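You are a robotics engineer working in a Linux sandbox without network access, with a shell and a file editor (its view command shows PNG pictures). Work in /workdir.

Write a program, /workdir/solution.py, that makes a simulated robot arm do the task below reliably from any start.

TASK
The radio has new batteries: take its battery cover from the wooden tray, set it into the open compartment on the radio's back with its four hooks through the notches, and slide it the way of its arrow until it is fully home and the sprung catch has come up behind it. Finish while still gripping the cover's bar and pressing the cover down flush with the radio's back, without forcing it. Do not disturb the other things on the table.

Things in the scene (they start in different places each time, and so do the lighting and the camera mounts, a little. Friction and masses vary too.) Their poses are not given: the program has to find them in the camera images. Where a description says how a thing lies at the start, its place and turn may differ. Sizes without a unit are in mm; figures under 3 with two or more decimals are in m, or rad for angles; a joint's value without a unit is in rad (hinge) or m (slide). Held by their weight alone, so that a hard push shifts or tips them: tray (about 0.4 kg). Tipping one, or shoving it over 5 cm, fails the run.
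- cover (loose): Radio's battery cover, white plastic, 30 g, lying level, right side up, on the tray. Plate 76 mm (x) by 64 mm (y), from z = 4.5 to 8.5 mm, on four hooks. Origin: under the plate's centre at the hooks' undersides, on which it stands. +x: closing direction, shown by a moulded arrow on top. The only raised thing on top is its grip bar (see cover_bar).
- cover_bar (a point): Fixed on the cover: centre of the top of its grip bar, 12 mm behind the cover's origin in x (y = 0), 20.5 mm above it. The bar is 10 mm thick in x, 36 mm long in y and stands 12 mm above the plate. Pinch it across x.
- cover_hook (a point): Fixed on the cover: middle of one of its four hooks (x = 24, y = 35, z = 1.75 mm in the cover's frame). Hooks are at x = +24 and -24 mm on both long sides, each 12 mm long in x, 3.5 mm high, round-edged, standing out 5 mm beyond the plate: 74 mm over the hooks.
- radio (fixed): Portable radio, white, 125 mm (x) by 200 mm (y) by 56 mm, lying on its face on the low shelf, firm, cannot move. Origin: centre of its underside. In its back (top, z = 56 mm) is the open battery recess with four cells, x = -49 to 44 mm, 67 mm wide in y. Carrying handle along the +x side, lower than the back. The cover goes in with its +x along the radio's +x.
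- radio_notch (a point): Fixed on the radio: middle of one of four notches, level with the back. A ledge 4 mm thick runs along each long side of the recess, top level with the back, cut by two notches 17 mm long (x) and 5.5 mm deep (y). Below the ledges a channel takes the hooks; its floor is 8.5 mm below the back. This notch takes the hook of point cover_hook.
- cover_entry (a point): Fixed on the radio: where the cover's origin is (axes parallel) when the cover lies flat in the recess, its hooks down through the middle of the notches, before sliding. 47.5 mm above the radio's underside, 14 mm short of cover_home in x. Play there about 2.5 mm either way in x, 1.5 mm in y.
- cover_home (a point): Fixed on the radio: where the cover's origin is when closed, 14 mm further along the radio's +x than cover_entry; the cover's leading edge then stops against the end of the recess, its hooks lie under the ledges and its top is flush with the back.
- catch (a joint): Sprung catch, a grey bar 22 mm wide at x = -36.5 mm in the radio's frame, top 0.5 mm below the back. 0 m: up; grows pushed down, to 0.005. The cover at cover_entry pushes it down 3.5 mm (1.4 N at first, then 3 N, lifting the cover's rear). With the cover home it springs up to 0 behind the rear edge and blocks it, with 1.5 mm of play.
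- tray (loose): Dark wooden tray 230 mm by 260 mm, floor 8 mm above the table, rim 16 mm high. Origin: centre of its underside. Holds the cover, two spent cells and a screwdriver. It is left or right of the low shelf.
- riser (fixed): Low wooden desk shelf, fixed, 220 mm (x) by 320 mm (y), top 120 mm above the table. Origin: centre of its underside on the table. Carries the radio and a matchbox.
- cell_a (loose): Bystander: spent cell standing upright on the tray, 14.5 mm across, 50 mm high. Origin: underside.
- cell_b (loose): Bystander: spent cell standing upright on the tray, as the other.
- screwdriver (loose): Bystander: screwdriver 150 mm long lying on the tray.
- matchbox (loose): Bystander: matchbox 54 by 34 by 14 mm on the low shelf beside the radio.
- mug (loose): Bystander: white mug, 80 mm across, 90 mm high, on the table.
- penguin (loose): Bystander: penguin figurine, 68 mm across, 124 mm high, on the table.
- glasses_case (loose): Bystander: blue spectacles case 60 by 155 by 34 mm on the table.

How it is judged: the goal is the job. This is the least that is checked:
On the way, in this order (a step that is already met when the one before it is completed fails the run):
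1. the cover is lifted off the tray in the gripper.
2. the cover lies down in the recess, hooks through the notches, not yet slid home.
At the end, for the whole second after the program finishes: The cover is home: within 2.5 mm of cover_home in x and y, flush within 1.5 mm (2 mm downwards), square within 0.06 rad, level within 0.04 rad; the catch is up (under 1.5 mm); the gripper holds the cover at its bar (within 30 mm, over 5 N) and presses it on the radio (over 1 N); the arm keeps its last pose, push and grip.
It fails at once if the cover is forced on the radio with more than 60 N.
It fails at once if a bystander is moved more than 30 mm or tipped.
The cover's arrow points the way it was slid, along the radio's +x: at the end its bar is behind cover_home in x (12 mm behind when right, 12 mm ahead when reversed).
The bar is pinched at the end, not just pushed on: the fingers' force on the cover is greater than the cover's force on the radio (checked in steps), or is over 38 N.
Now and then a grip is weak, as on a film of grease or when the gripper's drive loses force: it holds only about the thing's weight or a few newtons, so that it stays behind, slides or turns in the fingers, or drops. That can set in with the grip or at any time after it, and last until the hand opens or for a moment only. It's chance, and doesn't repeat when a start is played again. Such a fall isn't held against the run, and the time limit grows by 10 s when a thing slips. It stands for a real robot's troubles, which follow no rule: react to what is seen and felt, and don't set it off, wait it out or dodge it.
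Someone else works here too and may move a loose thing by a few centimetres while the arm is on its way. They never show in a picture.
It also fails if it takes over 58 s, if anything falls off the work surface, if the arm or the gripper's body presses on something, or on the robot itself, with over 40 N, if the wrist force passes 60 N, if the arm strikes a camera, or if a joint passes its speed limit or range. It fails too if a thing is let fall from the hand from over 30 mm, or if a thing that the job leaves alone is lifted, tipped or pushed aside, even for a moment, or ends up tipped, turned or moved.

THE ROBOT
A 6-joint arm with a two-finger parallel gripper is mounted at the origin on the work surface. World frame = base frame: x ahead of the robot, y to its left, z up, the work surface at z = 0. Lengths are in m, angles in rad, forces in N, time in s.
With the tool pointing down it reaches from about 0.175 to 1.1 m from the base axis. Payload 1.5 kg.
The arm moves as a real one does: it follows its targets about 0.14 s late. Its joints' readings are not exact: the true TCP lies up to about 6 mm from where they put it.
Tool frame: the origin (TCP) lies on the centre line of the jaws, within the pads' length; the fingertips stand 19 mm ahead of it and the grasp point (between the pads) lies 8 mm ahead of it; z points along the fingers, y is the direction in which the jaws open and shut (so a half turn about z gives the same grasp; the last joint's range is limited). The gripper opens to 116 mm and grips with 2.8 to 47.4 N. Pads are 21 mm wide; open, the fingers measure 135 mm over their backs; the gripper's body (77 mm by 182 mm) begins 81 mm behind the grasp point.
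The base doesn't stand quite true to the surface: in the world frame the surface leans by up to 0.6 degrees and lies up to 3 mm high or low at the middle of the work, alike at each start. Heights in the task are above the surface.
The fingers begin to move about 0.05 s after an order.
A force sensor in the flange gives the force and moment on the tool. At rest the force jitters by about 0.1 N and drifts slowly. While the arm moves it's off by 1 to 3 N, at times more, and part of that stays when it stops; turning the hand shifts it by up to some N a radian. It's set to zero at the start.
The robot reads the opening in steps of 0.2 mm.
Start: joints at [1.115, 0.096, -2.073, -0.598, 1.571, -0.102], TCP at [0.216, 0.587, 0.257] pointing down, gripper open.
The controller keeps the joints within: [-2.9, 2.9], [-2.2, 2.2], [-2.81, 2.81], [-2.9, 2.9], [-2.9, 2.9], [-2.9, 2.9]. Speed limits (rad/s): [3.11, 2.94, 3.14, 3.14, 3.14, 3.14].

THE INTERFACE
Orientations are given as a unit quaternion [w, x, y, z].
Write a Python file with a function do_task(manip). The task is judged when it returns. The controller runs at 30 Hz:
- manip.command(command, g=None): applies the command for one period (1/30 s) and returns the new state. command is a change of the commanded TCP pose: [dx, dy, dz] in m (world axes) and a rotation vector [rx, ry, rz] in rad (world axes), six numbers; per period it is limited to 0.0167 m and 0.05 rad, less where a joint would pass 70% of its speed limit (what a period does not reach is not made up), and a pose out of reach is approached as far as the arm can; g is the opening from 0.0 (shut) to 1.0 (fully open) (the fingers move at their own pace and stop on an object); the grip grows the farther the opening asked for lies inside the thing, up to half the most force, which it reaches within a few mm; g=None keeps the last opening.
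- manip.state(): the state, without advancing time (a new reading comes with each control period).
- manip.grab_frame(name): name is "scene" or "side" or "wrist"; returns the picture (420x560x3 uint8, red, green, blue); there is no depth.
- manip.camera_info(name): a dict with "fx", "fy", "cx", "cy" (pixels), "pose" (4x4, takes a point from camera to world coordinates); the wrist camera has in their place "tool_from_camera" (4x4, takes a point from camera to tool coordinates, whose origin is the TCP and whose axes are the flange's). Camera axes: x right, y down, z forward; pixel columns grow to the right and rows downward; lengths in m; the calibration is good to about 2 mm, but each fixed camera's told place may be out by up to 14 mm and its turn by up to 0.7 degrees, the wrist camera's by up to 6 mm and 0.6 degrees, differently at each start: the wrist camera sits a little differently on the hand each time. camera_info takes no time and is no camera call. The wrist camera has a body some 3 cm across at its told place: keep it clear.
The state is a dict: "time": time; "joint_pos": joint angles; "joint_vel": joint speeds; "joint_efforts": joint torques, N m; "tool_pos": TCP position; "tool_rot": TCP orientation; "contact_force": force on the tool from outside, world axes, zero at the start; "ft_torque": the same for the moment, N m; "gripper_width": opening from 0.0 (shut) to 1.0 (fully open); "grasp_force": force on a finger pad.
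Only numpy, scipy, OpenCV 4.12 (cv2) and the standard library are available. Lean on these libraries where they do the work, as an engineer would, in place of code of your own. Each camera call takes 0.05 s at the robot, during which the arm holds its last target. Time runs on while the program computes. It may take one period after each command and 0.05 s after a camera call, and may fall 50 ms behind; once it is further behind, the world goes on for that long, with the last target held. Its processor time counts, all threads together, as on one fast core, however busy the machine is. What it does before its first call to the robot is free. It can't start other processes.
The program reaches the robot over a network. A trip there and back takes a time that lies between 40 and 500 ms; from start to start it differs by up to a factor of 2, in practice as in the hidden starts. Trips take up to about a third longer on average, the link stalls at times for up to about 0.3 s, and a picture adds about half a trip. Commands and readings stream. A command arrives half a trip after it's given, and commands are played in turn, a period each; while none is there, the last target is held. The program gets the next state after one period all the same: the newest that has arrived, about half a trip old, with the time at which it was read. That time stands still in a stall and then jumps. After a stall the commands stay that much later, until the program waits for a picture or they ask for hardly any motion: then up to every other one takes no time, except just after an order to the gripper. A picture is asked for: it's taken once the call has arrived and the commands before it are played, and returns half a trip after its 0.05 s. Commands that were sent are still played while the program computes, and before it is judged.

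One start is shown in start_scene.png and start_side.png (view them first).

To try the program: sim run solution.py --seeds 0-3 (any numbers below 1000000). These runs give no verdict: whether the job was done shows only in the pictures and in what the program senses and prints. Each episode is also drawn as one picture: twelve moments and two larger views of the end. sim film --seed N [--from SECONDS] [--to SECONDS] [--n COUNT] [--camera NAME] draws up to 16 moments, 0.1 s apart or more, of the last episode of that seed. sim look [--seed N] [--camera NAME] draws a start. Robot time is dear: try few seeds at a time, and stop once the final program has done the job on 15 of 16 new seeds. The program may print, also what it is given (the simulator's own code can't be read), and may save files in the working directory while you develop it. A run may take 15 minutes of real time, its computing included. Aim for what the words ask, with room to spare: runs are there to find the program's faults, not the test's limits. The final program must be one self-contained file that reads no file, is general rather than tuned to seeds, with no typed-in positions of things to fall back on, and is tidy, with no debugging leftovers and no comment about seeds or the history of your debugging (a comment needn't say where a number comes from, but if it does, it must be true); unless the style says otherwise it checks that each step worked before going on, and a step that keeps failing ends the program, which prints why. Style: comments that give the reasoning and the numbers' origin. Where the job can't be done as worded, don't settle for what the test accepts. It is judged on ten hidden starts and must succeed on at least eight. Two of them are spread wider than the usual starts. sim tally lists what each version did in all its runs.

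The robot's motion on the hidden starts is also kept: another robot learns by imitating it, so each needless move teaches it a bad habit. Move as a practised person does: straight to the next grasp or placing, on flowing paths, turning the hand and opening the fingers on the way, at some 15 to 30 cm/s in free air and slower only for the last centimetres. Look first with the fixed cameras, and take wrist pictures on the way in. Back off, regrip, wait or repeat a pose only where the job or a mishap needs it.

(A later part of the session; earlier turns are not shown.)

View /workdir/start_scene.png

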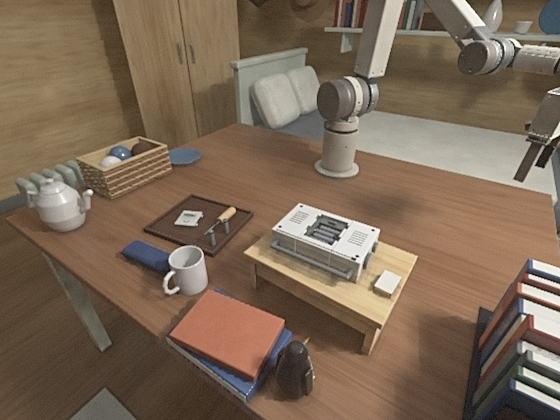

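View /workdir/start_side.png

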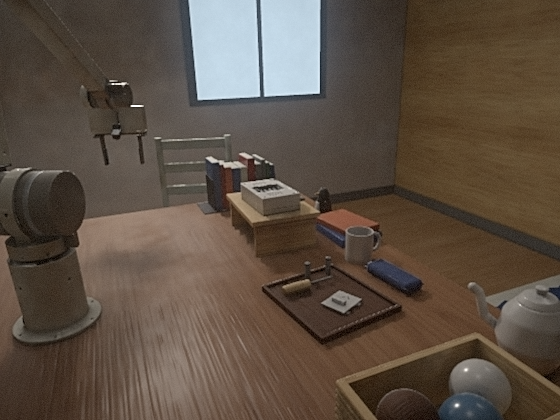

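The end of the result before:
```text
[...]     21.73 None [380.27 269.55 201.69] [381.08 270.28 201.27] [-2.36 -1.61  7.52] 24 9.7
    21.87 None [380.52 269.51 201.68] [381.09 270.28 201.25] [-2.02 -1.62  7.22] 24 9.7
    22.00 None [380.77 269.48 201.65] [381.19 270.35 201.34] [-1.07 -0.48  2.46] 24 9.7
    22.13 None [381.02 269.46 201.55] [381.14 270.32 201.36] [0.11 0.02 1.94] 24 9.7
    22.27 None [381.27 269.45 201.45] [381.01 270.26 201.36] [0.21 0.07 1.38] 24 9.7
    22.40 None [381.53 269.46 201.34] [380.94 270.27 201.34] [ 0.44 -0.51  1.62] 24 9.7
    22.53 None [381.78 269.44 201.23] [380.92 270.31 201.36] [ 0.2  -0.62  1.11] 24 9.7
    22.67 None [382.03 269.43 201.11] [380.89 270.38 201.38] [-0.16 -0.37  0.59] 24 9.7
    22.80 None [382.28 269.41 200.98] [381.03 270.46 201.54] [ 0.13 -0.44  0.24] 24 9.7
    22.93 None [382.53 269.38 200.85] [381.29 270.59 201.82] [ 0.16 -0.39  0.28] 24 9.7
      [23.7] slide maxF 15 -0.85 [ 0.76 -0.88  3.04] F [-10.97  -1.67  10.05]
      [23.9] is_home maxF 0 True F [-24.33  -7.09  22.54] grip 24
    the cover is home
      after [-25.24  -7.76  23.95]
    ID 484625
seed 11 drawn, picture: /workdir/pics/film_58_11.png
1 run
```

```bash
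cd /workdir && wc -l solution.py && cat solution.py | sed -n 1,480p
```

```bash
cd /workdir && cat solution.py | sed -n 480,1000p
```

```text
1059 solution.py
"""Fit the radio's battery cover: pick it off the tray, seat it, slide it home.

The fixed cameras place the cover and the radio to a few centimetres. The hooks have
only 1.5 mm of play, less than the errors of the arm and of the camera mounts, so all
fine work is relative: the wrist camera fits edge models of the finger pads, the cover
and the radio, and the errors they have in common cancel. Contact is made by force.

Lengths are in m, except in the shape models, which are written in mm.
"""
import cv2
import numpy as np
from scipy.interpolate import BPoly
from scipy.optimize import least_squares
from scipy.spatial.transform import Rotation

MM = 1e-3

# Sizes from the task description.
TRAY_FLOOR = 0.008
SHELF_TOP = 0.120
RADIO_BACK = 0.056               # above the radio's origin
PLATE_TOP = 0.0085               # above the cover's origin
BAR_X = -0.012                   # in the cover's frame
BAR_THICKNESS = 0.010
HOME_X = 0.006                   # end of the recess (44 mm) less half the plate (38 mm)
ENTRY_X = HOME_X - 0.014
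SEAT_Z = 0.0475                  # the seated cover's origin above the radio's
FINGERTIP = 0.019                # ahead of the TCP
FULL_OPENING = 0.116


class Failure(Exception):
    """The job cannot go on."""


class Slipped(Exception):
    """The cover has left the fingers."""


# ---------------------------------------------------------------- geometry

def pose(position=(0, 0, 0), rotvec=(0, 0, 0)):
    T = np.eye(4)
    T[:3, :3] = Rotation.from_rotvec(rotvec).as_matrix()
    T[:3, 3] = position
    return T


def inv(T):
    return np.linalg.inv(T)


def heading(T):
    """Direction of a frame's x axis about the vertical."""
    return np.arctan2(T[1, 0], T[0, 0])


def lean(T):
    """Angle of a frame's z axis from the vertical."""
    return np.arccos(np.clip(T[2, 2], -1, 1))


def levelled(T):
    """T set level if it is nearly so: the small plate shows its lean only to a degree or two."""
    return pose(T[:3, 3], (0, 0, heading(T))) if lean(T) < np.radians(3.5) else T


def raised(T, height):
    return pose((0, 0, height)) @ T


def distance(A, B):
    """Horizontal distance between two poses."""
    return np.linalg.norm(A[:2, 3] - B[:2, 3])


def wrap(angle):
    return (angle + np.pi) % (2 * np.pi) - np.pi


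HALF_TURN = pose(rotvec=(0, 0, np.pi))


# ---------------------------------------------------------------- shape models
# An edge model has a row per sample: its position and the edge's direction. Going
# along an edge as the camera sees it, the darker side is on the right.

def edge(a, b, step=2.0):
    a, b = np.array(a, float), np.array(b, float)
    length = np.linalg.norm(b - a)
    direction = (b - a) / length
    count = max(1, int((length - 1.5) / step))
    along = 0.75 + (np.arange(count) + 0.5) / count * (length - 1.5)  # corners are blurred
    return np.c_[(a + along[:, None] * direction) * MM, np.tile(direction, (count, 1))]


def chain(corners, z, step=2.0):
    return np.vstack([edge((*a, z), (*b, z), step) for a, b in zip(corners, corners[1:])])


def rectangle(x0, x1, y0, y1):
    """Closed and clockwise: as an edge model it is dark inside."""
    return [(x0, y0), (x0, y1), (x1, y1), (x1, y0), (x0, y0)]


# Slots, screws and arrow were measured in rectified wrist pictures.
SLOTS = [rectangle(x - 1.4, x + 1.4, y - 15, y + 15) for x in range(-28, 13, 8) for y in (-70, 70)]
SCREWS = [[(x + 3.8 * np.cos(a), y - 3.8 * np.sin(a)) for a in np.linspace(0, 2 * np.pi, 11)]
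          for x in (-51.5, 46.7) for y in (-88, 88)]
ARROW = [(17.8, 9.5), (28.8, 0), (17.8, -9.5), (16.5, -8), (25.6, 0), (16.5, 8), (17.8, 9.5)]
LEDGE = [(-49, 33.5), (-40.5, 33.5), (-40.5, 39), (-23.5, 39), (-23.5, 33.5),
         (7.5, 33.5), (7.5, 39), (24.5, 39), (24.5, 33.5), (44, 33.5)]

SLOT_EDGES = np.vstack([chain(shape, 56, 2.5) for shape in SLOTS])
SCREW_EDGES = np.vstack([chain(shape, 56) for shape in SCREWS])
ARROW_EDGES = chain(ARROW, 8.5, 1.2)
COVER_CORNERS = np.array([(x, y, z) for x in (-38, 38) for y in (-37, 37) for z in (0, 8.5)]) * MM


def radio_edges(eye):
    """The marks on the back, and the ledge that hides its own wall from the eye."""
    ledge = LEDGE if eye[1] > 0 else [(x, -y) for x, y in reversed(LEDGE)]
    return np.vstack([SLOT_EDGES, SCREW_EDGES, chain(ledge, 56)])


def plate_edges(eye, exact=False):
    """The cover's outline as seen from eye.

    A wall that faces the eye is bright or dark with the lighting, so the outline may be
    at its top or at its foot. It is put half way, and left out of the exact model where it
    runs along the hooks, whose round edges show that side instead.
    """
    rows = []
    for s in (1, -1):
        z = 6.5 if s * eye[0] > 0.038 else 8.0
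        rows.append(edge((38 * s, -32 * s, z), (38 * s, 32 * s, z), 1.5))
        facing = s * eye[1] > 0.032
        if not (facing and exact):
            z = 6.5 if facing else 8.0
            rows += [edge((a * s, 32 * s, z), (b * s, 32 * s, z), 1.5)
                     for a, b in ((38, 31), (17, -17), (-31, -38))]     # between the hooks
        if facing:
            slant = np.arctan2(s * eye[1] - 0.035, eye[2])
            y, z = 35.25 + 1.75 * np.cos(slant), 1.75 - 1.75 * np.sin(slant)
            rows += [edge(((x + 5) * s, y * s, z), ((x - 5) * s, y * s, z), 1.0) for x in (24, -24)]
    return np.vstack(rows)


def cover_edges(eye):
    return np.vstack([plate_edges(eye, exact=True), ARROW_EDGES])


def pad_edges(opening):
    """Where the inner faces of the two pads end against the background (tool frame)."""
    y, tip = opening / MM / 2, FINGERTIP / MM
    left = [(10.5, -y, tip), (-10.5, -y, tip), (-10.5, -y, -15)]
    right = [(a, -b, c) for a, b, c in reversed(left)]
    return np.vstack([edge(a, b, 0.7) for side in (left, right) for a, b in zip(side, side[1:])])


def finger_corners(opening, side):
    """A hull round one finger, from its tip to the gripper's body (tool frame)."""
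    y = opening / MM / 2
    return np.array([(x * half, side * (y + out), z) for z, half, thick in ((20, 12, 8), (-75, 14, 14))
                     for x in (-1, 1) for out in (0, thick)]) * MM


def templates(layers, region, pixel, yaws):
    """Top views at each yaw of polygons painted in turn, as (zero-mean kernel, support).

    Only what lies in the polygons of region takes part in the match.
    """
    fine = 4                                        # supersampling, for smooth outlines
    n = 2 * int(np.linalg.norm(np.vstack(region), axis=1).max() / pixel) + 3

    def paint(shapes, yaw):
        c, s = np.cos(yaw), np.sin(yaw)
        canvas = np.zeros((n * fine, n * fine), np.float32)
        for corners, value in shapes:
            uv = np.array(corners) @ [[c, -s], [-s, -c]] * fine / pixel + (n * fine - 1) / 2
            cv2.fillPoly(canvas, [np.round(uv).astype(np.int32)], value)
        return cv2.resize(canvas, (n, n), interpolation=cv2.INTER_AREA)

    bank = []
    for yaw in yaws:
        picture, support = paint(layers, yaw), paint([(shape, 1) for shape in region], yaw)
        kernel = (picture - np.average(picture, weights=support)) * support
        bank.append((kernel / np.linalg.norm(kernel), support))
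    return bank


# ---------------------------------------------------------------- pictures

class View:
    """A picture with its camera's pose and a mask of what the hand does not hide."""

    def __init__(self, image, info, world_from_camera):
        self.image = image.astype(np.float32)
        self.K = np.array([[info["fx"], 0, info["cx"]], [0, info["fy"], info["cy"]], [0, 0, 1]])
        self.camera = world_from_camera
        # White plastic stands out from wood least in red and most in wood's weakest channel.
        self.grey = cv2.GaussianBlur(self.image[..., 1:].mean(axis=2), (0, 0), 0.6)
        self.white = self.image.min(axis=2)
        self.clear = np.zeros(image.shape[:2], np.uint8)
        self.clear[3:-3, 3:-3] = 1

    def project(self, T, points):
        P = self.K @ (inv(self.camera) @ T)[:3]
        q = points @ P[:, :3].T + P[:, 3]
        return q[:, :2] / q[:, 2:]

    @staticmethod
    def sample(channel, pixels, interpolation=cv2.INTER_CUBIC):
        return cv2.remap(channel, pixels.astype(np.float32), None, interpolation)

    def marks(self):
        """Small dark marks, by how much darker they are than their ground."""
        ground = cv2.morphologyEx(self.white, cv2.MORPH_CLOSE, np.ones((23, 23), np.uint8))
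        return cv2.GaussianBlur((ground - self.white) * self.clear, (0, 0), 1.0)

    def hide(self, T, points):
        hull = cv2.convexHull(np.round(self.project(T, points)).astype(np.int32))
        cv2.fillConvexPoly(self.clear, hull, 0)
        cv2.polylines(self.clear, [hull], True, 0, 4)

    def top_view(self, channel, centre, half, pixel):
        """The channel resampled on the level plane through centre; x right, y up."""
        nx, ny = (int(h / pixel) for h in half)
        world_from_pixel = np.array([[pixel, 0, centre[0] - nx * pixel], [0, -pixel, centre[1] + ny * pixel],
                                     [0, 0, centre[2]], [0, 0, 1]])
        H = self.K @ inv(self.camera)[:3] @ world_from_pixel
        top = cv2.warpPerspective(channel, H, (2 * nx + 1, 2 * ny + 1), borderMode=cv2.BORDER_REPLICATE,
                                  flags=cv2.INTER_LINEAR | cv2.WARP_INVERSE_MAP)
        return top, world_from_pixel

    def normals(self, T, edges):
        """Pixels of an edge model's samples, and unit vectors to their dark sides."""
        pixels = self.project(T, edges[:, :3])
        along = self.project(T, edges[:, :3] + 1e-4 * edges[:, 3:]) - pixels
        normals = np.c_[-along[:, 1], along[:, 0]]
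        return pixels, normals / np.linalg.norm(normals, axis=1, keepdims=True)

    def find_edges(self, T, edges, reach):
        """For each sample, the steepest fall in brightness within reach pixels of it."""
        pixels, normals = self.normals(T, edges)
        steps = np.arange(-reach - 1, reach + 1.1, 0.5)
        across = pixels[:, None] + steps[:, None] * normals[:, None]
        profile = self.sample(self.grey, across)
        visible = self.sample(self.clear, across, cv2.INTER_NEAREST).all(axis=1)
        fall = profile[:, :-2] - profile[:, 2:]
        k = fall[:, 1:-1].argmax(axis=1) + 1
        before, peak, after = (fall[np.arange(len(k)), k + d] for d in (-1, 0, 1))
        vertex = (before - after) / (2 * np.minimum(before - 2 * peak + after, -1e-6))
        offset = steps[k + 1] + 0.5 * np.clip(vertex, -1, 1)
        found = visible & (peak > 5) & (peak >= before) & (peak >= after)   # pixel noise is 1-2 levels
        return pixels + offset[:, None] * normals, normals, offset, found, visible

    def eye(self, T):
        return (inv(T) @ self.camera)[:3, 3]

    def fit(self, T, model, reaches, free):
        """Moves pose T until the model's edges lie on the picture's.

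        free lists which of x, y, z and the turns about them may change. A robust loss
        ignores shadows and glints, and a faint pull holds what the edges leave open.
        """
        for reach in reaches:
            edges = model(self.eye(T))
            targets, normals, _, found, _ = self.find_edges(T, edges, reach)
            if found.sum() < 12:
                break
            points, targets, normals = edges[found, :3], targets[found], normals[found]

            def moved(x):                           # x in mm and in units of 0.01 rad
                step = np.zeros(6)
                step[list(free)] = x
                return T @ pose(step[:3] * MM, step[3:] * 0.01)

            def misfit(x):
                return np.r_[((self.project(moved(x), points) - targets) * normals).sum(axis=1), 0.05 * x]

            T = moved(least_squares(misfit, np.zeros(len(free)), loss="cauchy", f_scale=reach / 5,
                                    max_nfev=12, ftol=1e-4).x)
        return T

    def agreement(self, T, edges, within=1.2):
        """Share of the visible samples with an edge within so many pixels; low if few are visible."""
        _, _, offset, found, visible = self.find_edges(T, edges, np.ceil(within))
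        return (found & (abs(offset) < within)).sum() / max(visible.sum(), 0.3 * len(edges))


# What View.fit may change.
IN_PLANE = (0, 1, 5)
LEVEL = (0, 1, 2, 5)
ANY = (0, 1, 2, 3, 4, 5)


def best_matches(top, world_from_pixel, bank, yaws, count, margin=0.0, noise=10.0):
    """The count best separate places of a template bank, as (correlation, pose).

    Places within margin of the border are left out. noise is added to the picture's
    contrast, so that faint patterns score low.
    """
    scores = []
    for kernel, support in bank:
        area = support.sum()
        spread = cv2.filter2D(top * top, -1, support) - cv2.filter2D(top, -1, support) ** 2 / area
        scores.append(cv2.filter2D(top, -1, kernel) / np.sqrt(np.maximum(spread, 0) + area * noise ** 2))
    scores = np.array(scores)
    best, matches = scores.max(axis=0), []
    rim = int(margin / world_from_pixel[0, 0])
    cv2.rectangle(best, (0, 0), best.shape[::-1], -1, 2 * rim)
    for _ in range(count):
        _, score, _, (u, v) = cv2.minMaxLoc(best)
        yaw = yaws[scores[:, v, u].argmax()]
        matches.append((score, pose((world_from_pixel @ (u, v, 1))[:3], (0, 0, yaw))))
        cv2.circle(best, (u, v), int(0.04 / world_from_pixel[0, 0]), -1, -1)
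    return matches


# Outlines look the same after a half turn; the arrow and the screws settle the direction.
AXES = np.radians(np.arange(-90, 90, 10))
TURNS = np.radians(np.arange(0, 360, 3))
TRAY_PIXEL, RADIO_PIXEL, COVER_PIXEL, MARK_PIXEL = 0.012, 0.006, 0.004, 0.0015
TRAY_BANK = templates([(rectangle(-115, 115, -130, 130), 1)], [rectangle(-155, 155, -170, 170)],
                      TRAY_PIXEL / MM, AXES)
RADIO_BANK = templates([(rectangle(-62.5, 62.5, -100, 100), 1), (rectangle(-46.5, 46.5, -35, 35), 0)],
                       [rectangle(-75, 75, -112, 112)], RADIO_PIXEL / MM, AXES)
COVER_BANK = templates([(rectangle(-38, 38, -33, 33), 1)], [rectangle(-62, 62, -56, 56)],
                       COVER_PIXEL / MM, AXES)
MARK_BANK = templates([(shape, 1) for shape in SLOTS + SCREWS],
                      [rectangle(-60, 53, 46, 97), rectangle(-60, 53, -97, -46)], MARK_PIXEL / MM, TURNS)
ARROW_BANK = templates([(ARROW, 1)], [rectangle(10, 34, -16, 16)], MARK_PIXEL / MM, TURNS[::3])


# ---------------------------------------------------------------- finding the parts

def table_matches(view, channel, bank, pixel, height, count):
    """Matches at a height anywhere over the free table in front of the arm.

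    That is 0.28 to 0.82 m ahead and 0.49 m to either side; the furnishings stand beyond it.
    """
    margin = 0.08
    top, grid = view.top_view(channel, (0.55, 0, height), (0.27 + margin, 0.49 + margin), pixel)
    return best_matches(top, grid, bank, AXES, count, margin)


def consensus(scene, side, name):
    """The best of the two fixed cameras' matches.

    One that the other camera confirms wins over a lone one, but one camera is enough:
    the shelf or a bystander may block the other.
    """
    options = scene + side
    for score_a, A in scene:
        for score_b, B in side:
            if distance(A, B) < 0.07:               # each may be some 3 cm out
                T = (A if score_a > score_b else B).copy()
                T[:3, 3] = (A[:3, 3] + B[:3, 3]) / 2
                options.append((max(score_a, score_b) + 0.2 * min(score_a, score_b), T))
    score, T = max(options, key=lambda m: m[0], default=(0, None))
    if score < 0.55:
        raise Failure(f"the fixed cameras do not show the {name}")
    return T


def locate_radio(views):
    matches = [table_matches(v, v.white, RADIO_BANK, RADIO_PIXEL, SHELF_TOP + RADIO_BACK, 3) for v in views]
    return raised(consensus(*matches, "radio"), -RADIO_BACK)


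def locate_cover(views, radio):
    """Other small white things are about, so the cover must be on the tray and off the shelf."""
    matches = []
    for view in views:
        # Red less blue tells the tray from the table even under glare, which adds to both.
        drab = view.image[..., 2] - view.image[..., 0]
        trays = table_matches(view, drab, TRAY_BANK, TRAY_PIXEL, TRAY_FLOOR, 6)
        eye, rated = view.camera[:3, 3], []
        for score, T in table_matches(view, view.white, COVER_BANK, COVER_PIXEL, TRAY_FLOOR + PLATE_TOP, 8):
            at_shelf_height = pose(eye + (T[:3, 3] - eye) * (eye[2] - SHELF_TOP) / (eye[2] - T[2, 3]))
            if min(distance(T, radio), distance(at_shelf_height, radio)) > 0.2:
                tray = max((s for s, tray in trays if distance(tray, T) < 0.11), default=0)
                rated.append((score + 0.5 * tray, T))
        matches.append(rated)
    return raised(consensus(*matches, "cover"), -PLATE_TOP)


def calibrate_mount(view, tool, opening):
    """The wrist camera's mount, corrected so that it sees the pads where they are."""
    edges = pad_edges(opening)
    pixels, normals = view.normals(tool, edges)
    view.grey = cv2.GaussianBlur(view.image[..., 0], (0, 0), 0.6)       # wood is brightest in red
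    # 6 mm and 0.6 degrees shift the pads by some 20 pixels: find that shift first.
    shifts = np.mgrid[-26:27, -26:27].reshape(2, -1).T
    bright, dark = (view.sample(view.grey, pixels + d * normals + shifts[:, None]) for d in (-4, 4))
    shift = shifts[(bright - dark).sum(axis=1).argmax()]
    depth = (inv(view.camera) @ tool @ (0, 0, FINGERTIP, 1))[2]
    seen = pose(view.camera[:3, :2] @ shift * depth / view.K[0, 0]) @ tool
    seen = view.fit(seen, lambda eye: edges, (7, 4, 2), LEVEL)
    if view.agreement(seen, edges) < 0.5:
        raise Failure("the wrist camera does not show the finger pads")
    return inv(seen) @ view.camera


def cover_agreement(view, T):
    """Both must fit: the outline fixes the distance, the arrow the side and the direction."""
    return min(view.agreement(T, plate_edges(view.eye(T), exact=True)), view.agreement(T, ARROW_EDGES))


def follow_cover(view, T):
    """The cover's pose from an earlier one good to a few mm, or None.

    A finger may hide the arrow now, so a well-fitting outline is enough.
    """
    T = view.fit(view.fit(T, plate_edges, (11, 6, 3), LEVEL), cover_edges, (3, 2), ANY)
    fits = cover_agreement(view, T) > 0.6 or view.agreement(T, plate_edges(view.eye(T), exact=True)) > 0.9
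    return T if fits else None


def find_cover(view, centre, reach):
    """The cover's pose, by its outline, within reach of centre (a guess at its origin), or None."""
    top, grid = view.top_view(view.white, np.add(centre, (0, 0, PLATE_TOP)), (reach + 0.06,) * 2, COVER_PIXEL)
    for _, T in best_matches(top, grid, COVER_BANK, AXES, 3):
        T = view.fit(raised(T, -PLATE_TOP), plate_edges, (11, 6, 3), LEVEL)
        T = max((T, T @ HALF_TURN), key=lambda T: view.agreement(T, ARROW_EDGES, 2))
        T = view.fit(T, cover_edges, (4, 3, 2), ANY)
        if cover_agreement(view, T) > 0.7:
            return T
    return None


def follow_arrow(view, T):
    """T moved in its plane until its arrow is on the picture's, or None."""
    T = view.fit(T, lambda eye: ARROW_EDGES, (4, 3, 2), IN_PLANE)
    return T if view.agreement(T, ARROW_EDGES) > 0.7 else None


def find_arrow(view, centre, reach):
    """The cover's pose by its arrow alone, taken to be level at centre's height, or None.

    This is for when the outline hardly shows against the white radio.
    """
    top, grid = view.top_view(view.marks(), np.add(centre, (0, 0, PLATE_TOP)), (reach + 0.04,) * 2, MARK_PIXEL)
    for score, T in best_matches(top, grid, ARROW_BANK, TURNS[::3], 3, noise=3.0):
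        T = follow_arrow(view, raised(T, -PLATE_TOP)) if score > 0.5 else None
        if T is not None:
            return T
    return None


def refine_radio(view, T):
    """The radio's pose from a guess good to less than half the slots' pitch, or None."""
    T = view.fit(T, radio_edges, (5, 4, 3), LEVEL)
    T = view.fit(T, radio_edges, (2, 2), ANY)
    # The slots also fit when shifted or turned round; the screws do not.
    return T if min(view.agreement(T, SLOT_EDGES), view.agreement(T, SCREW_EDGES)) > 0.6 else None


def find_radio(view, guess):
    """The radio's pose within 6 cm and 12 degrees of guess or of guess turned round, or None."""
    margin = 0.11                                   # half the template
    top, grid = view.top_view(view.marks(), guess[:3, 3] + (0, 0, RADIO_BACK), (0.06 + margin,) * 2, MARK_PIXEL)
    for yaw in (heading(guess), heading(guess) + np.pi):
        picks = (round(yaw / TURNS[1]) + np.arange(-4, 5)) % len(TURNS)
        for _, T in best_matches(top, grid, [MARK_BANK[i] for i in picks], TURNS[picks], 2, margin):
            T = refine_radio(view, raised(T, -RADIO_BACK))
            if T is not None:
                return T
    return None


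# ---------------------------------------------------------------- the arm
# The hand is steered in coordinates (x, y, z, yaw, lean about x, lean about y). Yaw is the
# direction of the jaws and is not wrapped: it takes the way round that the last joint has.

PERIOD = 1 / 30
DOWN = pose(rotvec=np.array([1, 1, 0]) * np.pi / np.sqrt(2))    # fingers down, jaws along x
CRUISE_SPEED = 0.28              # m/s, under the limit of 0.0167 m a period
CRUISE_HEIGHT = 0.29             # the arcs bend towards this; the radio's back is at 0.176
```

```text
CRUISE_HEIGHT = 0.29             # the arcs bend towards this; the radio's back is at 0.176
TURN_SPEED = 1.2                 # rad/s, under the limit of 0.05 rad a period
BUMP = 18.0                      # N; well above the sensor's error in motion
FIRM_GRIP = 20.0                 # N on a pad; a sound grip reads 24
# In contact the arm gives only 1 mm for 5 to 20 N, and it goes on for its delay before a
# touch is felt. So it moves no more than 2 mm in that time where something may be in the
# way, and 0.6 mm where it is about to meet a stop.
BLIND_TRAVEL, CREEP_TRAVEL = 0.002, 0.0006


def to_pose(coords):
    return pose(coords[:3], (coords[4], coords[5], 0)) @ pose(rotvec=(0, 0, coords[3])) @ DOWN


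def wrist_angle(position, yaw):
    """The last joint's angle. The start pose shows the TCP 64 mm beside the arm's plane."""
    base = np.arctan2(position[1], position[0]) - np.arcsin(0.064 / np.hypot(*position[:2]))
    return base - np.pi / 2 - yaw


def to_coords(T):
    tilt = Rotation.align_vectors([T[:3, 2]], [(0, 0, -1)])[0].as_rotvec()
    yaw = heading(pose(rotvec=-tilt) @ T @ inv(DOWN))
    wrist = wrist_angle(T[:3, 3], yaw)
    return np.r_[T[:3, 3], yaw + wrist - wrap(wrist), tilt[:2]]


def wrist_turn(T):
    coords = to_coords(T)
    return abs(wrist_angle(coords[:3], coords[3]))


def tool_pose(state):
    return pose(state["tool_pos"], Rotation.from_quat(np.roll(state["tool_rot"], -1)).as_rotvec())


class Arm:
    def __init__(self, manip):
        self.manip = manip
        self.state = manip.state()
        self.target = to_coords(self.tool)
        self.last_step = np.zeros(6)
        self.force_zero = np.zeros(3)
        self.stale = 0                              # periods without a new reading
        self.picture_times = []
        self.holding = False
        self.wrist_info = manip.camera_info("wrist")
        self.mount = self.wrist_info["tool_from_camera"]

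    @property
    def tool(self):
        return tool_pose(self.state)

    @property
    def opening(self):
        return self.state["gripper_width"] * FULL_OPENING

    @property
    def force(self):
        return self.state["contact_force"] - self.force_zero

    @property
    def firm(self):
        return self.state["grasp_force"] > FIRM_GRIP

    @property
    def delay(self):
        """From a command to feeling its effect: the arm's lag, a period and a network trip.

        A picture takes 0.05 s and a trip and a half.
        """
        return 0.14 + PERIOD + max(np.median(self.picture_times) - 0.05, 0.06) / 1.5

    def tare(self):
        """The sensor's zero wanders as the arm moves, so it is taken anew before each contact."""
        self.force_zero = self.state["contact_force"]

    def step(self, change, opening=None):
        """Changes the target for one period."""
        target, before = self.target + change, self.state["time"]
        turn = Rotation.from_matrix((to_pose(target) @ inv(to_pose(self.target)))[:3, :3])
        self.state = self.manip.command(np.r_[change[:3], turn.as_rotvec()],
                                        None if opening is None else opening / FULL_OPENING)
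        self.target, self.last_step = target, change
        self.stale = self.stale + 1 if self.state["time"] == before else 0
        if self.holding and self.opening < BAR_THICKNESS / 2:
            self.holding = False
            raise Slipped

    def hold(self, seconds, opening=None):
        for _ in range(round(seconds / PERIOD)):
            self.step(np.zeros(6), opening)

    def shift(self, position, opening=None):
        """Moves the target by a few mm."""
        change = np.r_[position - self.target[:3], 0, 0, 0]
        for _ in range(8):
            self.step(change / 8, opening)

    def brake(self, opening=None):
        change = self.last_step
        for share in np.linspace(1, 0, 8)[1:]:
            self.step(share * change, opening)

    def move(self, goal, speed, via=(), opening=None, ramp=0.4):
        """Follows a Bezier curve to goal at an even speed with soft ends; False on a bump."""
        start, end = self.target, to_coords(goal)
        if wrist_turn(goal) > 2.88:
            raise Failure("the last joint cannot turn far enough")
        curve = BPoly(np.array([start[:3], *via, end[:3]])[:, None], [0, 1])(np.linspace(0, 1, 100))
        arc = np.r_[0, np.cumsum(np.linalg.norm(np.diff(curve, axis=0), axis=1))]
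        # The eased turn below peaks at 1.5 times its mean rate.
        seconds = max(arc[-1] / speed, 1.5 * np.linalg.norm(end[3:] - start[3:]) / TURN_SPEED, PERIOD)
        rate = np.convolve(np.ones(int(np.ceil(seconds / PERIOD))), np.hanning(round(ramp / PERIOD) + 2)[1:-1])
        for share in np.cumsum(rate) / rate.sum():
            position = [np.interp(share * arc[-1], arc, axis) for axis in curve.T]
            turn = start[3:] + share * share * (3 - 2 * share) * (end[3:] - start[3:])
            self.step(np.r_[position, turn] - self.target, opening)
            if np.linalg.norm(self.force) > BUMP and self.force @ self.last_step[:3] < 0:
                return False
        return True

    def go(self, goal, speed, via=(), opening=None):
        """A move through what should be free air."""
        if not self.move(goal, speed, via, opening):
            raise Failure("the hand ran into something")

    def hop(self, goal, speed, opening=None):
        """A short move that does its sideways part at the higher end."""
        low, high = sorted((self.target[:3], goal[:3, 3]), key=lambda p: p[2])
        self.go(goal, speed, [np.r_[low[:2], high[2]]], opening)

    def travel(self, goal, opening=None):
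        """Arcs over the things on the table: a low end of the path is left or met from straight above."""
        a, b = self.target[:3], goal[:3, 3]
        top = max(a[2], b[2])
        crest = max(top, min(CRUISE_HEIGHT, top + np.linalg.norm((b - a)[:2])))
        via = [np.r_[p[:2] + 0.3 * np.clip(1 - (crest - p[2]) / 0.1, 0, 1) * (q - p)[:2], crest]
               for p, q in ((a, b), (b, a))]
        self.go(goal, CRUISE_SPEED, via, opening)

    def feel_speed(self, remaining):
        """Speed towards a stop that the readings put remaining ahead; nil while the link is stalled.

        Friction in the joints holds the arm some mm behind its target, so only the readings
        tell how far there is to go. They are old, so it covers only half of that per delay.
        """
        if self.stale > 1:
            return 0.0
        return np.clip(remaining / 2, CREEP_TRAVEL, BLIND_TRAVEL) / self.delay

    def feel_down(self, force, depth, creep=False):
        """Sinks until something pushes back with force; False if nothing does within depth."""
        lowest = self.target[2] - depth
        while self.force[2] < force:
            if self.target[2] < lowest:
                return False
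            self.step(np.r_[0, 0, -self.feel_speed(0 if creep else depth), 0, 0, 0] * PERIOD)
        return True

    def grab(self, camera):
        before = self.state["time"]
        image = self.manip.grab_frame(camera)
        self.state = self.manip.state()
        self.picture_times.append(self.state["time"] - before)
        return image

    def fixed_views(self):
        infos = {name: self.manip.camera_info(name) for name in ("scene", "side")}
        return [View(self.grab(name), info, info["pose"]) for name, info in infos.items()]

    def look(self, settle=False):
        """A wrist picture with the fingers masked, and the tool's pose in it.

        With settle the arm first catches up with its target, for the exact measurements.
        """
        if settle:
            self.hold(0.27)
        earlier = self.state
        image = self.grab("wrist")
        # The picture shows the arm at the start of the camera's 0.05 s, the reading at their end.
        back = 0.05 / max(self.state["time"] - earlier["time"], 0.05)
        tool = self.tool
        tool[:3, 3] += back * (earlier["tool_pos"] - self.state["tool_pos"])
        # What the controller could not reach is not made up: start again from where the arm is.
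        if np.linalg.norm(self.target[:3] - self.state["tool_pos"]) > 0.02:
            self.hold(0.5)
            self.target = to_coords(self.tool)
        view = View(image, self.wrist_info, tool @ self.mount)
        for side in (1, -1):
            view.hide(tool, finger_corners(self.opening, side))
        return view, tool

    def calibrate(self):
        view = View(self.grab("wrist"), self.wrist_info, self.tool @ self.mount)
        self.mount = calibrate_mount(view, self.tool, self.opening)

    def close(self):
        """Shuts the fingers; True once they pinch something as thick as the bar, firmly."""
        for _ in range(round((0.5 + 2 * self.delay) / PERIOD)):
            self.step(np.zeros(6), 0.0)
            if self.firm and abs(self.opening - BAR_THICKNESS) < 0.002:
                return True
        return False

    def regrip(self):
        """Takes a fresh grip on the bar where it is; the cover must be resting on something."""
        print("weak grip: gripping afresh")
        # A fingertip that presses on the blocked cover sticks to it, and the fingers' drive then
        # wedges the arm with all its force. So the pads only just let go until the tips are clear.
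        self.hold(self.delay)
        start = self.tool[:3, 3]
        push = self.force * (1, 1, 0)
        clear = start + (0, 0, 0.002) + 0.001 * push / max(np.linalg.norm(push), 5.0)
        self.shift(np.r_[clear[:2], max(self.target[2], clear[2])], BAR_THICKNESS + 0.001)
        while self.tool[2, 3] < start[2] + 0.0005 and self.target[2] < start[2] + 0.010:
            self.step(np.r_[0, 0, BLIND_TRAVEL / self.delay * PERIOD, 0, 0, 0])
        self.shift(clear)
        for _ in range(3):
            self.hold(0.25, 2 * BAR_THICKNESS)
            if self.close():
                return
        raise Failure("the gripper does not hold the bar firmly")


# ---------------------------------------------------------------- picking the cover up

APPROACH_OPENING = 0.030         # 10 mm clear of the bar on either side
# The fingertips go down to the plate: that is the longest grip, and the press does not
# then hang on the pads' friction.
GRIPS = [pose((BAR_X, 0, PLATE_TOP + FINGERTIP + 0.0005), (0, 0, turn)) @ DOWN for turn in (0, np.pi)]
ENTRY = pose((ENTRY_X, 0, SEAT_Z))
HOME = pose((HOME_X, 0, SEAT_Z))
FAR_LOOK = 0.15                  # over the grip: the fingers hide little of a cover some cm out of place
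NEAR_LOOK = 0.025                # the fingertips are then 13 mm over the bar


def choose_grip(arm, cover, radio, wrist_limit):
    """Of the two grips, the one with less turning, unless the last joint nears its end."""
    def cost(grip):
        excess = max(wrist_turn(cover @ grip), wrist_turn(radio @ ENTRY @ grip)) - wrist_limit
        return abs(to_coords(cover @ grip)[3] - arm.target[3]) + 100 * max(excess, 0)
    return min(GRIPS, key=cost)


def move_over(arm, cover, radio):
    # The limit is tighter than in approach, so that a better view does not change the choice.
    grasp = cover @ choose_grip(arm, cover, radio, 2.65)
    arm.travel(raised(grasp, FAR_LOOK if cover[2, 3] < SHELF_TOP / 2 else FAR_LOOK / 2), APPROACH_OPENING)


def draw_back(arm, tool, lowest):
    """Rises, and takes the fingers out of the camera's line of sight."""
    vantage = tool @ pose((-0.035, 0, 0))
    vantage[2, 3] = max(vantage[2, 3] + 0.04, lowest)
    arm.hop(vantage, 0.2)


def on_radio(cover):
    return cover[2, 3] > SHELF_TOP + RADIO_BACK / 2


def see_cover(view, guess, close):
    """The cover's pose near guess, or None; close says that guess is from a wrist picture."""
    follow, find = (follow_arrow, find_arrow) if on_radio(guess) else (follow_cover, find_cover)
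    cover = follow(view, guess) if close else None
    cover = find(view, guess[:3, 3], 0.09) if cover is None else cover
    if cover is not None and on_radio(guess):
        # The small arrow gives the direction to a few degrees; what shows of the outline does better.
        outlined = view.fit(cover, cover_edges, (5, 3, 2), LEVEL)
        if cover_agreement(view, outlined) > 0.65 and abs(outlined[2, 3] - cover[2, 3]) < 0.01:
            cover = outlined
    return cover if cover is not None and abs(cover[2, 3] - guess[2, 3]) < 0.025 else None


def approach(arm, cover, radio):
    """Comes down to just over the bar, following the cover if it has been moved.

    Returns the cover's pose and the grip to take.
    """
    for _ in range(6):
        near = arm.target[2] - cover[2, 3] < 0.07
        view, tool = arm.look(settle=near)
        seen = see_cover(view, cover, near)
        if seen is None:
            print("the cover is not in sight: looking from higher up")
            draw_back(arm, tool, cover[2, 3] + FAR_LOOK / 2)
            continue
        cover = levelled(seen)
        if lean(cover) > 0.45:
            raise Failure("the cover stands too steeply to be gripped")
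        grip = choose_grip(arm, cover, radio, 2.85)
        hover = cover @ grip @ pose((0, 0, -NEAR_LOOK))
        if near and distance(hover, tool) < 0.008 and abs(to_coords(hover)[3] - arm.target[3]) < 0.1:
            return cover, grip
        arm.hop(hover, 0.2, APPROACH_OPENING)
    raise Failure("the hand cannot be brought over the cover's bar")


def straddle(arm, cover, grasp, radio):
    """Lowers the open fingers on either side of the bar; False if that goes wrong."""
    arm.tare()
    over = [(grasp @ (0, 0, -NEAR_LOOK, 1))[:3]]
    if on_radio(cover):
        # Its height is then only a guess: it may lie on the back, in the recess or half in.
        return arm.move(raised(grasp, 0.005), 0.05, over) and arm.feel_down(3.5, 0.020)
    # Beside the shelf the gripper's body may touch it. Otherwise the long ramp is enough
    # to keep the arm from overshooting into the plate.
    cramped = cover[2, 3] < SHELF_TOP / 2 and distance(cover, radio) < 0.26
    return arm.move(grasp, 0.008 if cramped else 0.1, over, ramp=0.7)


def pick(arm, cover, radio):
    """Grips the bar; returns the cover's pose in the tool frame."""
    for _ in range(3):
        cover, grip = approach(arm, cover, radio)
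        if straddle(arm, cover, cover @ grip, radio):
            if not arm.close() and abs(arm.opening - BAR_THICKNESS) < 0.002:
                arm.regrip()
            view, tool = arm.look()
            seen = see_cover(view, tool @ inv(grip), close=True)
            # The bar is 36 mm long and the pads 21 mm wide.
            if arm.firm and seen is not None and distance(seen @ grip, tool) < 0.0075:
                arm.holding = True
                return inv(tool) @ levelled(seen)
        print("the grip missed the bar: trying again")
        arm.hold(0.2, APPROACH_OPENING)
        arm.go(cover @ grip @ pose((0, 0, -NEAR_LOOK)), 0.1)
    raise Failure("the bar could not be gripped")


def find_dropped(view, tool, radio):
    """A cover lying right side up on the table, the tray, the shelf or the radio, or None."""
    def over_radio(T, margin):
        x, y, _ = (inv(radio) @ T)[:3, 3]
        return abs(x) < 0.0625 + margin and abs(y) < 0.1 + margin

    for height in (TRAY_FLOOR / 2, SHELF_TOP):
        if height < tool[2, 3]:
            cover = find_cover(view, np.r_[tool[:2, 3], height], 0.2)
            if cover is not None and -0.012 < cover[2, 3] - height < 0.03 and not over_radio(cover, 0):
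                return cover
    back = radio[2, 3] + RADIO_BACK
    if back < tool[2, 3] + PLATE_TOP:
        cover = find_arrow(view, np.r_[radio[:2, 3], back], 0.11)
        if cover is not None and over_radio(cover, 0.02):
            return cover
    return None


def recover(arm, radio):
    """Finds the cover after it has slipped, and leaves the hand over it."""
    print("the cover slipped out of the fingers")
    arm.brake(APPROACH_OPENING)
    arm.hold(0.3)                                   # it may still be falling
    for _ in range(3):
        view, tool = arm.look()
        cover = find_dropped(view, tool, radio)
        if cover is not None:
            if distance(cover, tool) > 0.04 or tool[2, 3] - cover[2, 3] > 0.2:
                move_over(arm, levelled(cover), radio)
            return cover
        draw_back(arm, tool, 0.2)
    raise Failure("the dropped cover is not to be seen lying right side up")


# ---------------------------------------------------------------- fitting the cover

RADIO_LOOK = 0.07                # over the seat: the screws are in view even 3 cm out of place
HOVER = 0.014                    # over the seat: the hooks are 5.5 mm above the radio's back
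SEATED = 5.0                     # N; the catch alone pushes back with 3 N
PRESS = 8.0                      # N; holds the hooks on the channel's floor against the catch
END_STOP = 6.5                   # N; under that press the cover slides with 1 to 4 N
JAMMED = 16.0                    # N; the same, allowing for the jolt when the joints break loose


def check_hold(view, tool, held, near):
    """The cover's pose in the tool frame, measured anew if it has shifted; None if unclear.

    The arrow always shows. The outline shows well only near the dark recess.
    """
    cover = tool @ held
    arrow = follow_arrow(view, cover)
    if arrow is not None and distance(arrow, cover) < 0.0008:
        if not near:
            return held
        seen = view.fit(cover, cover_edges, (5, 3, 2), ANY)
        if lean(inv(cover) @ seen) < np.radians(3.5) or cover_agreement(view, seen) < 0.8:
            return held
    print("the cover has shifted in the fingers")
    arrow = find_arrow(view, cover[:3, 3], 0.02)
    if arrow is None:
        return None
    # The pads leave it free only to slide and to roll. Try it lower and rolled, always with
    # its arrow where that is seen.
    centre = pose((0.022, 0, PLATE_TOP))
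    sight = view.eye(arrow @ centre) / np.linalg.norm(view.eye(arrow @ centre))
    guesses = [arrow @ centre @ pose(-drop * MM * sight, (roll, 0, 0)) @ inv(centre)
               for drop in (-3, 0, 3, 6, 9, 12) for roll in np.linspace(-0.3, 0.3, 7)]
    guesses.sort(key=lambda T: -view.agreement(T, plate_edges(view.eye(T), exact=True), 2))
    fits = [view.fit(T, cover_edges, (3, 2), ANY) for T in guesses[:3]]
    seen = max(fits, key=lambda T: cover_agreement(view, T))
    return inv(tool) @ levelled(seen) if cover_agreement(view, seen) > 0.65 else None


def line_up(arm, radio, held):
    """Brings the hooks to just over the notches; returns the radio's pose and the hold."""
    for _ in range(7):
        near = (arm.tool @ held)[2, 3] - (radio @ ENTRY)[2, 3] < 0.045
        view, tool = arm.look(settle=near)
        checked = check_hold(view, tool, held, near)
        held = held if checked is None else checked
        view.hide(tool @ held, COVER_CORNERS)
        seen = refine_radio(view, radio) if near else None
        seen = find_radio(view, radio) if seen is None else seen
        if seen is None:
            print("the radio is not in sight: looking from higher up")
            arm.go(raised(tool, 0.05), 0.2)
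            continue
        # Level about the seat, not about the radio's origin, which lies well below what is seen.
        radio = levelled(seen @ ENTRY) @ inv(ENTRY)
        entry = radio @ ENTRY @ inv(held)
        error = to_coords(tool) - to_coords(entry)
        aligned = np.linalg.norm(error[:2]) < 0.004 and abs(error[3:]).max() < 0.03
        if error[2] < 0.0025 and np.linalg.norm(error[:2]) < 0.006:     # picked up from its seat
            return radio, held
        if error[2] < 0.0105:                       # picked up half way in: lift it clear first
            arm.go(raised(tool, 0.015), 0.05)
        elif near and aligned and checked is not None:
            arm.tare()
            return radio, held
        # A cover that has slid by an unknown amount may hang up to the bar's height lower.
        arm.hop(raised(entry, HOVER + (0.012 if checked is None else 0)), 0.12)
    raise Failure("the cover could not be lined up with the recess")


def steer(arm, goal):
    """Sideways velocity that keeps the hand on its line, yet yields to the recess's walls."""
    velocity = 0.8 * (goal[:2, 3] - arm.tool[:2, 3]) + 0.05 * MM / arm.delay * arm.force[:2]
    return np.clip(velocity, -0.004, 0.004)


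def press_speed(arm):
    """Vertical velocity that regulates the press; the gain is low for the stiff arm and the delay."""
    return np.clip(0.04 * MM / arm.delay * (arm.force[2] - PRESS), -0.002, 0.004)


def seat(arm, goal):
    """Lowers the cover until it bears; True if that is at the floor of the channels."""
    end = to_coords(goal)
    misalignment = (end - arm.target) * (1, 1, 0, 1, 1, 1)
    for share in np.hanning(12)[1:-1] / np.hanning(12).sum():   # line up while over the back
        arm.step(share * (misalignment - (0, 0, max(arm.target[2] - end[2] - 0.010, 0), 0, 0, 0)))
    while arm.force[2] < SEATED:
        if arm.target[2] < end[2] - 0.015:          # more than the bar can slide in the fingers
            raise Failure("the cover finds no floor in the recess")
        speed = arm.feel_speed(arm.tool[2, 3] - goal[2, 3])
        # Over the notches it slows down while the hand is not yet within the hooks' play.
        if arm.target[2] > end[2] + 0.009 and distance(arm.tool, goal) > 0.0012:
            speed /= 4
        arm.step(np.r_[steer(arm, goal), -speed, 0, 0, 0] * PERIOD)
    # Caught on the rim it stands higher: by 8.5 mm on its hooks, by 4 mm on its plate.
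    return arm.tool[2, 3] - goal[2, 3] < 0.0025


def secure(arm):
    """Makes sure of a firm grip and of the press."""
    if not arm.firm:
        arm.regrip()
    if not arm.feel_down(SEATED, 0.010, creep=True):
        raise Failure("the cover does not bear on the radio")


def slide(arm, goal, forward, end_stop=END_STOP):
    """Slides the pressed cover on until it is stopped; returns how far short of goal that is."""
    side = np.cross((0, 0, 1), forward)
    tick = 0
    for _ in range(round(12 / PERIOD)):
        if not arm.firm:
            secure(arm)
            tick = 0
        if tick == 0:
            # Joint friction has left the target deep in the floor and lets go once the joints
            # move. In steady sliding the target rides just above the reading.
            relief = max(arm.tool[2, 3] + 0.0004 - arm.target[2], 0)
        short = (goal[:3, 3] - arm.tool[:3, 3]) @ forward
        if -arm.force @ forward > (end_stop if short < 0.001 else JAMMED):
            return short
        if short < -0.004:
            break
        # A joint that sticks while the others move wedges the cover: ease off until it follows.
        ease = min(tick / 5, np.clip(2 - np.linalg.norm(arm.force) / BUMP, 0.25, 1))
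        velocity = ease * arm.feel_speed(short) * forward + (steer(arm, goal) @ side[:2]) * side
        velocity[2] = relief / (6 * PERIOD) if tick < 6 else press_speed(arm)
        arm.step(np.r_[velocity, 0, 0, 0] * PERIOD)
        tick += 1
    raise Failure("the cover meets no end stop")


def slide_back(arm, entry, forward):
    """Returns the hooks to the notches, the only place where they come out."""
    for _ in range(round(6 / PERIOD)):
        ahead = (arm.tool[:3, 3] - entry[:3, 3]) @ forward
        if ahead < 0.001:
            return
        if arm.force @ forward > JAMMED:
            break
        arm.step(np.r_[-arm.feel_speed(ahead) * forward + (0, 0, press_speed(arm)), 0, 0, 0] * PERIOD)
    raise Failure("the cover is stuck half way")


def is_home(arm, radio):
    """True if the cover is seen within the catch's 1.5 mm of play of home, so that it is free."""
    view, _ = arm.look()
    # The leading edge has merged with the back; the trailing one stands against the dark recess.
    edges = np.vstack([edge((-38, 32, 8), (-38, -32, 8)), ARROW_EDGES])
    cover = view.fit(radio @ HOME, lambda eye: edges, (6, 3, 2), IN_PLANE)
    if view.agreement(cover, edges) < 0.5:
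        return False
    view.hide(cover, COVER_CORNERS)
    radio = view.fit(radio, radio_edges, (5, 3, 2), IN_PLANE)
```

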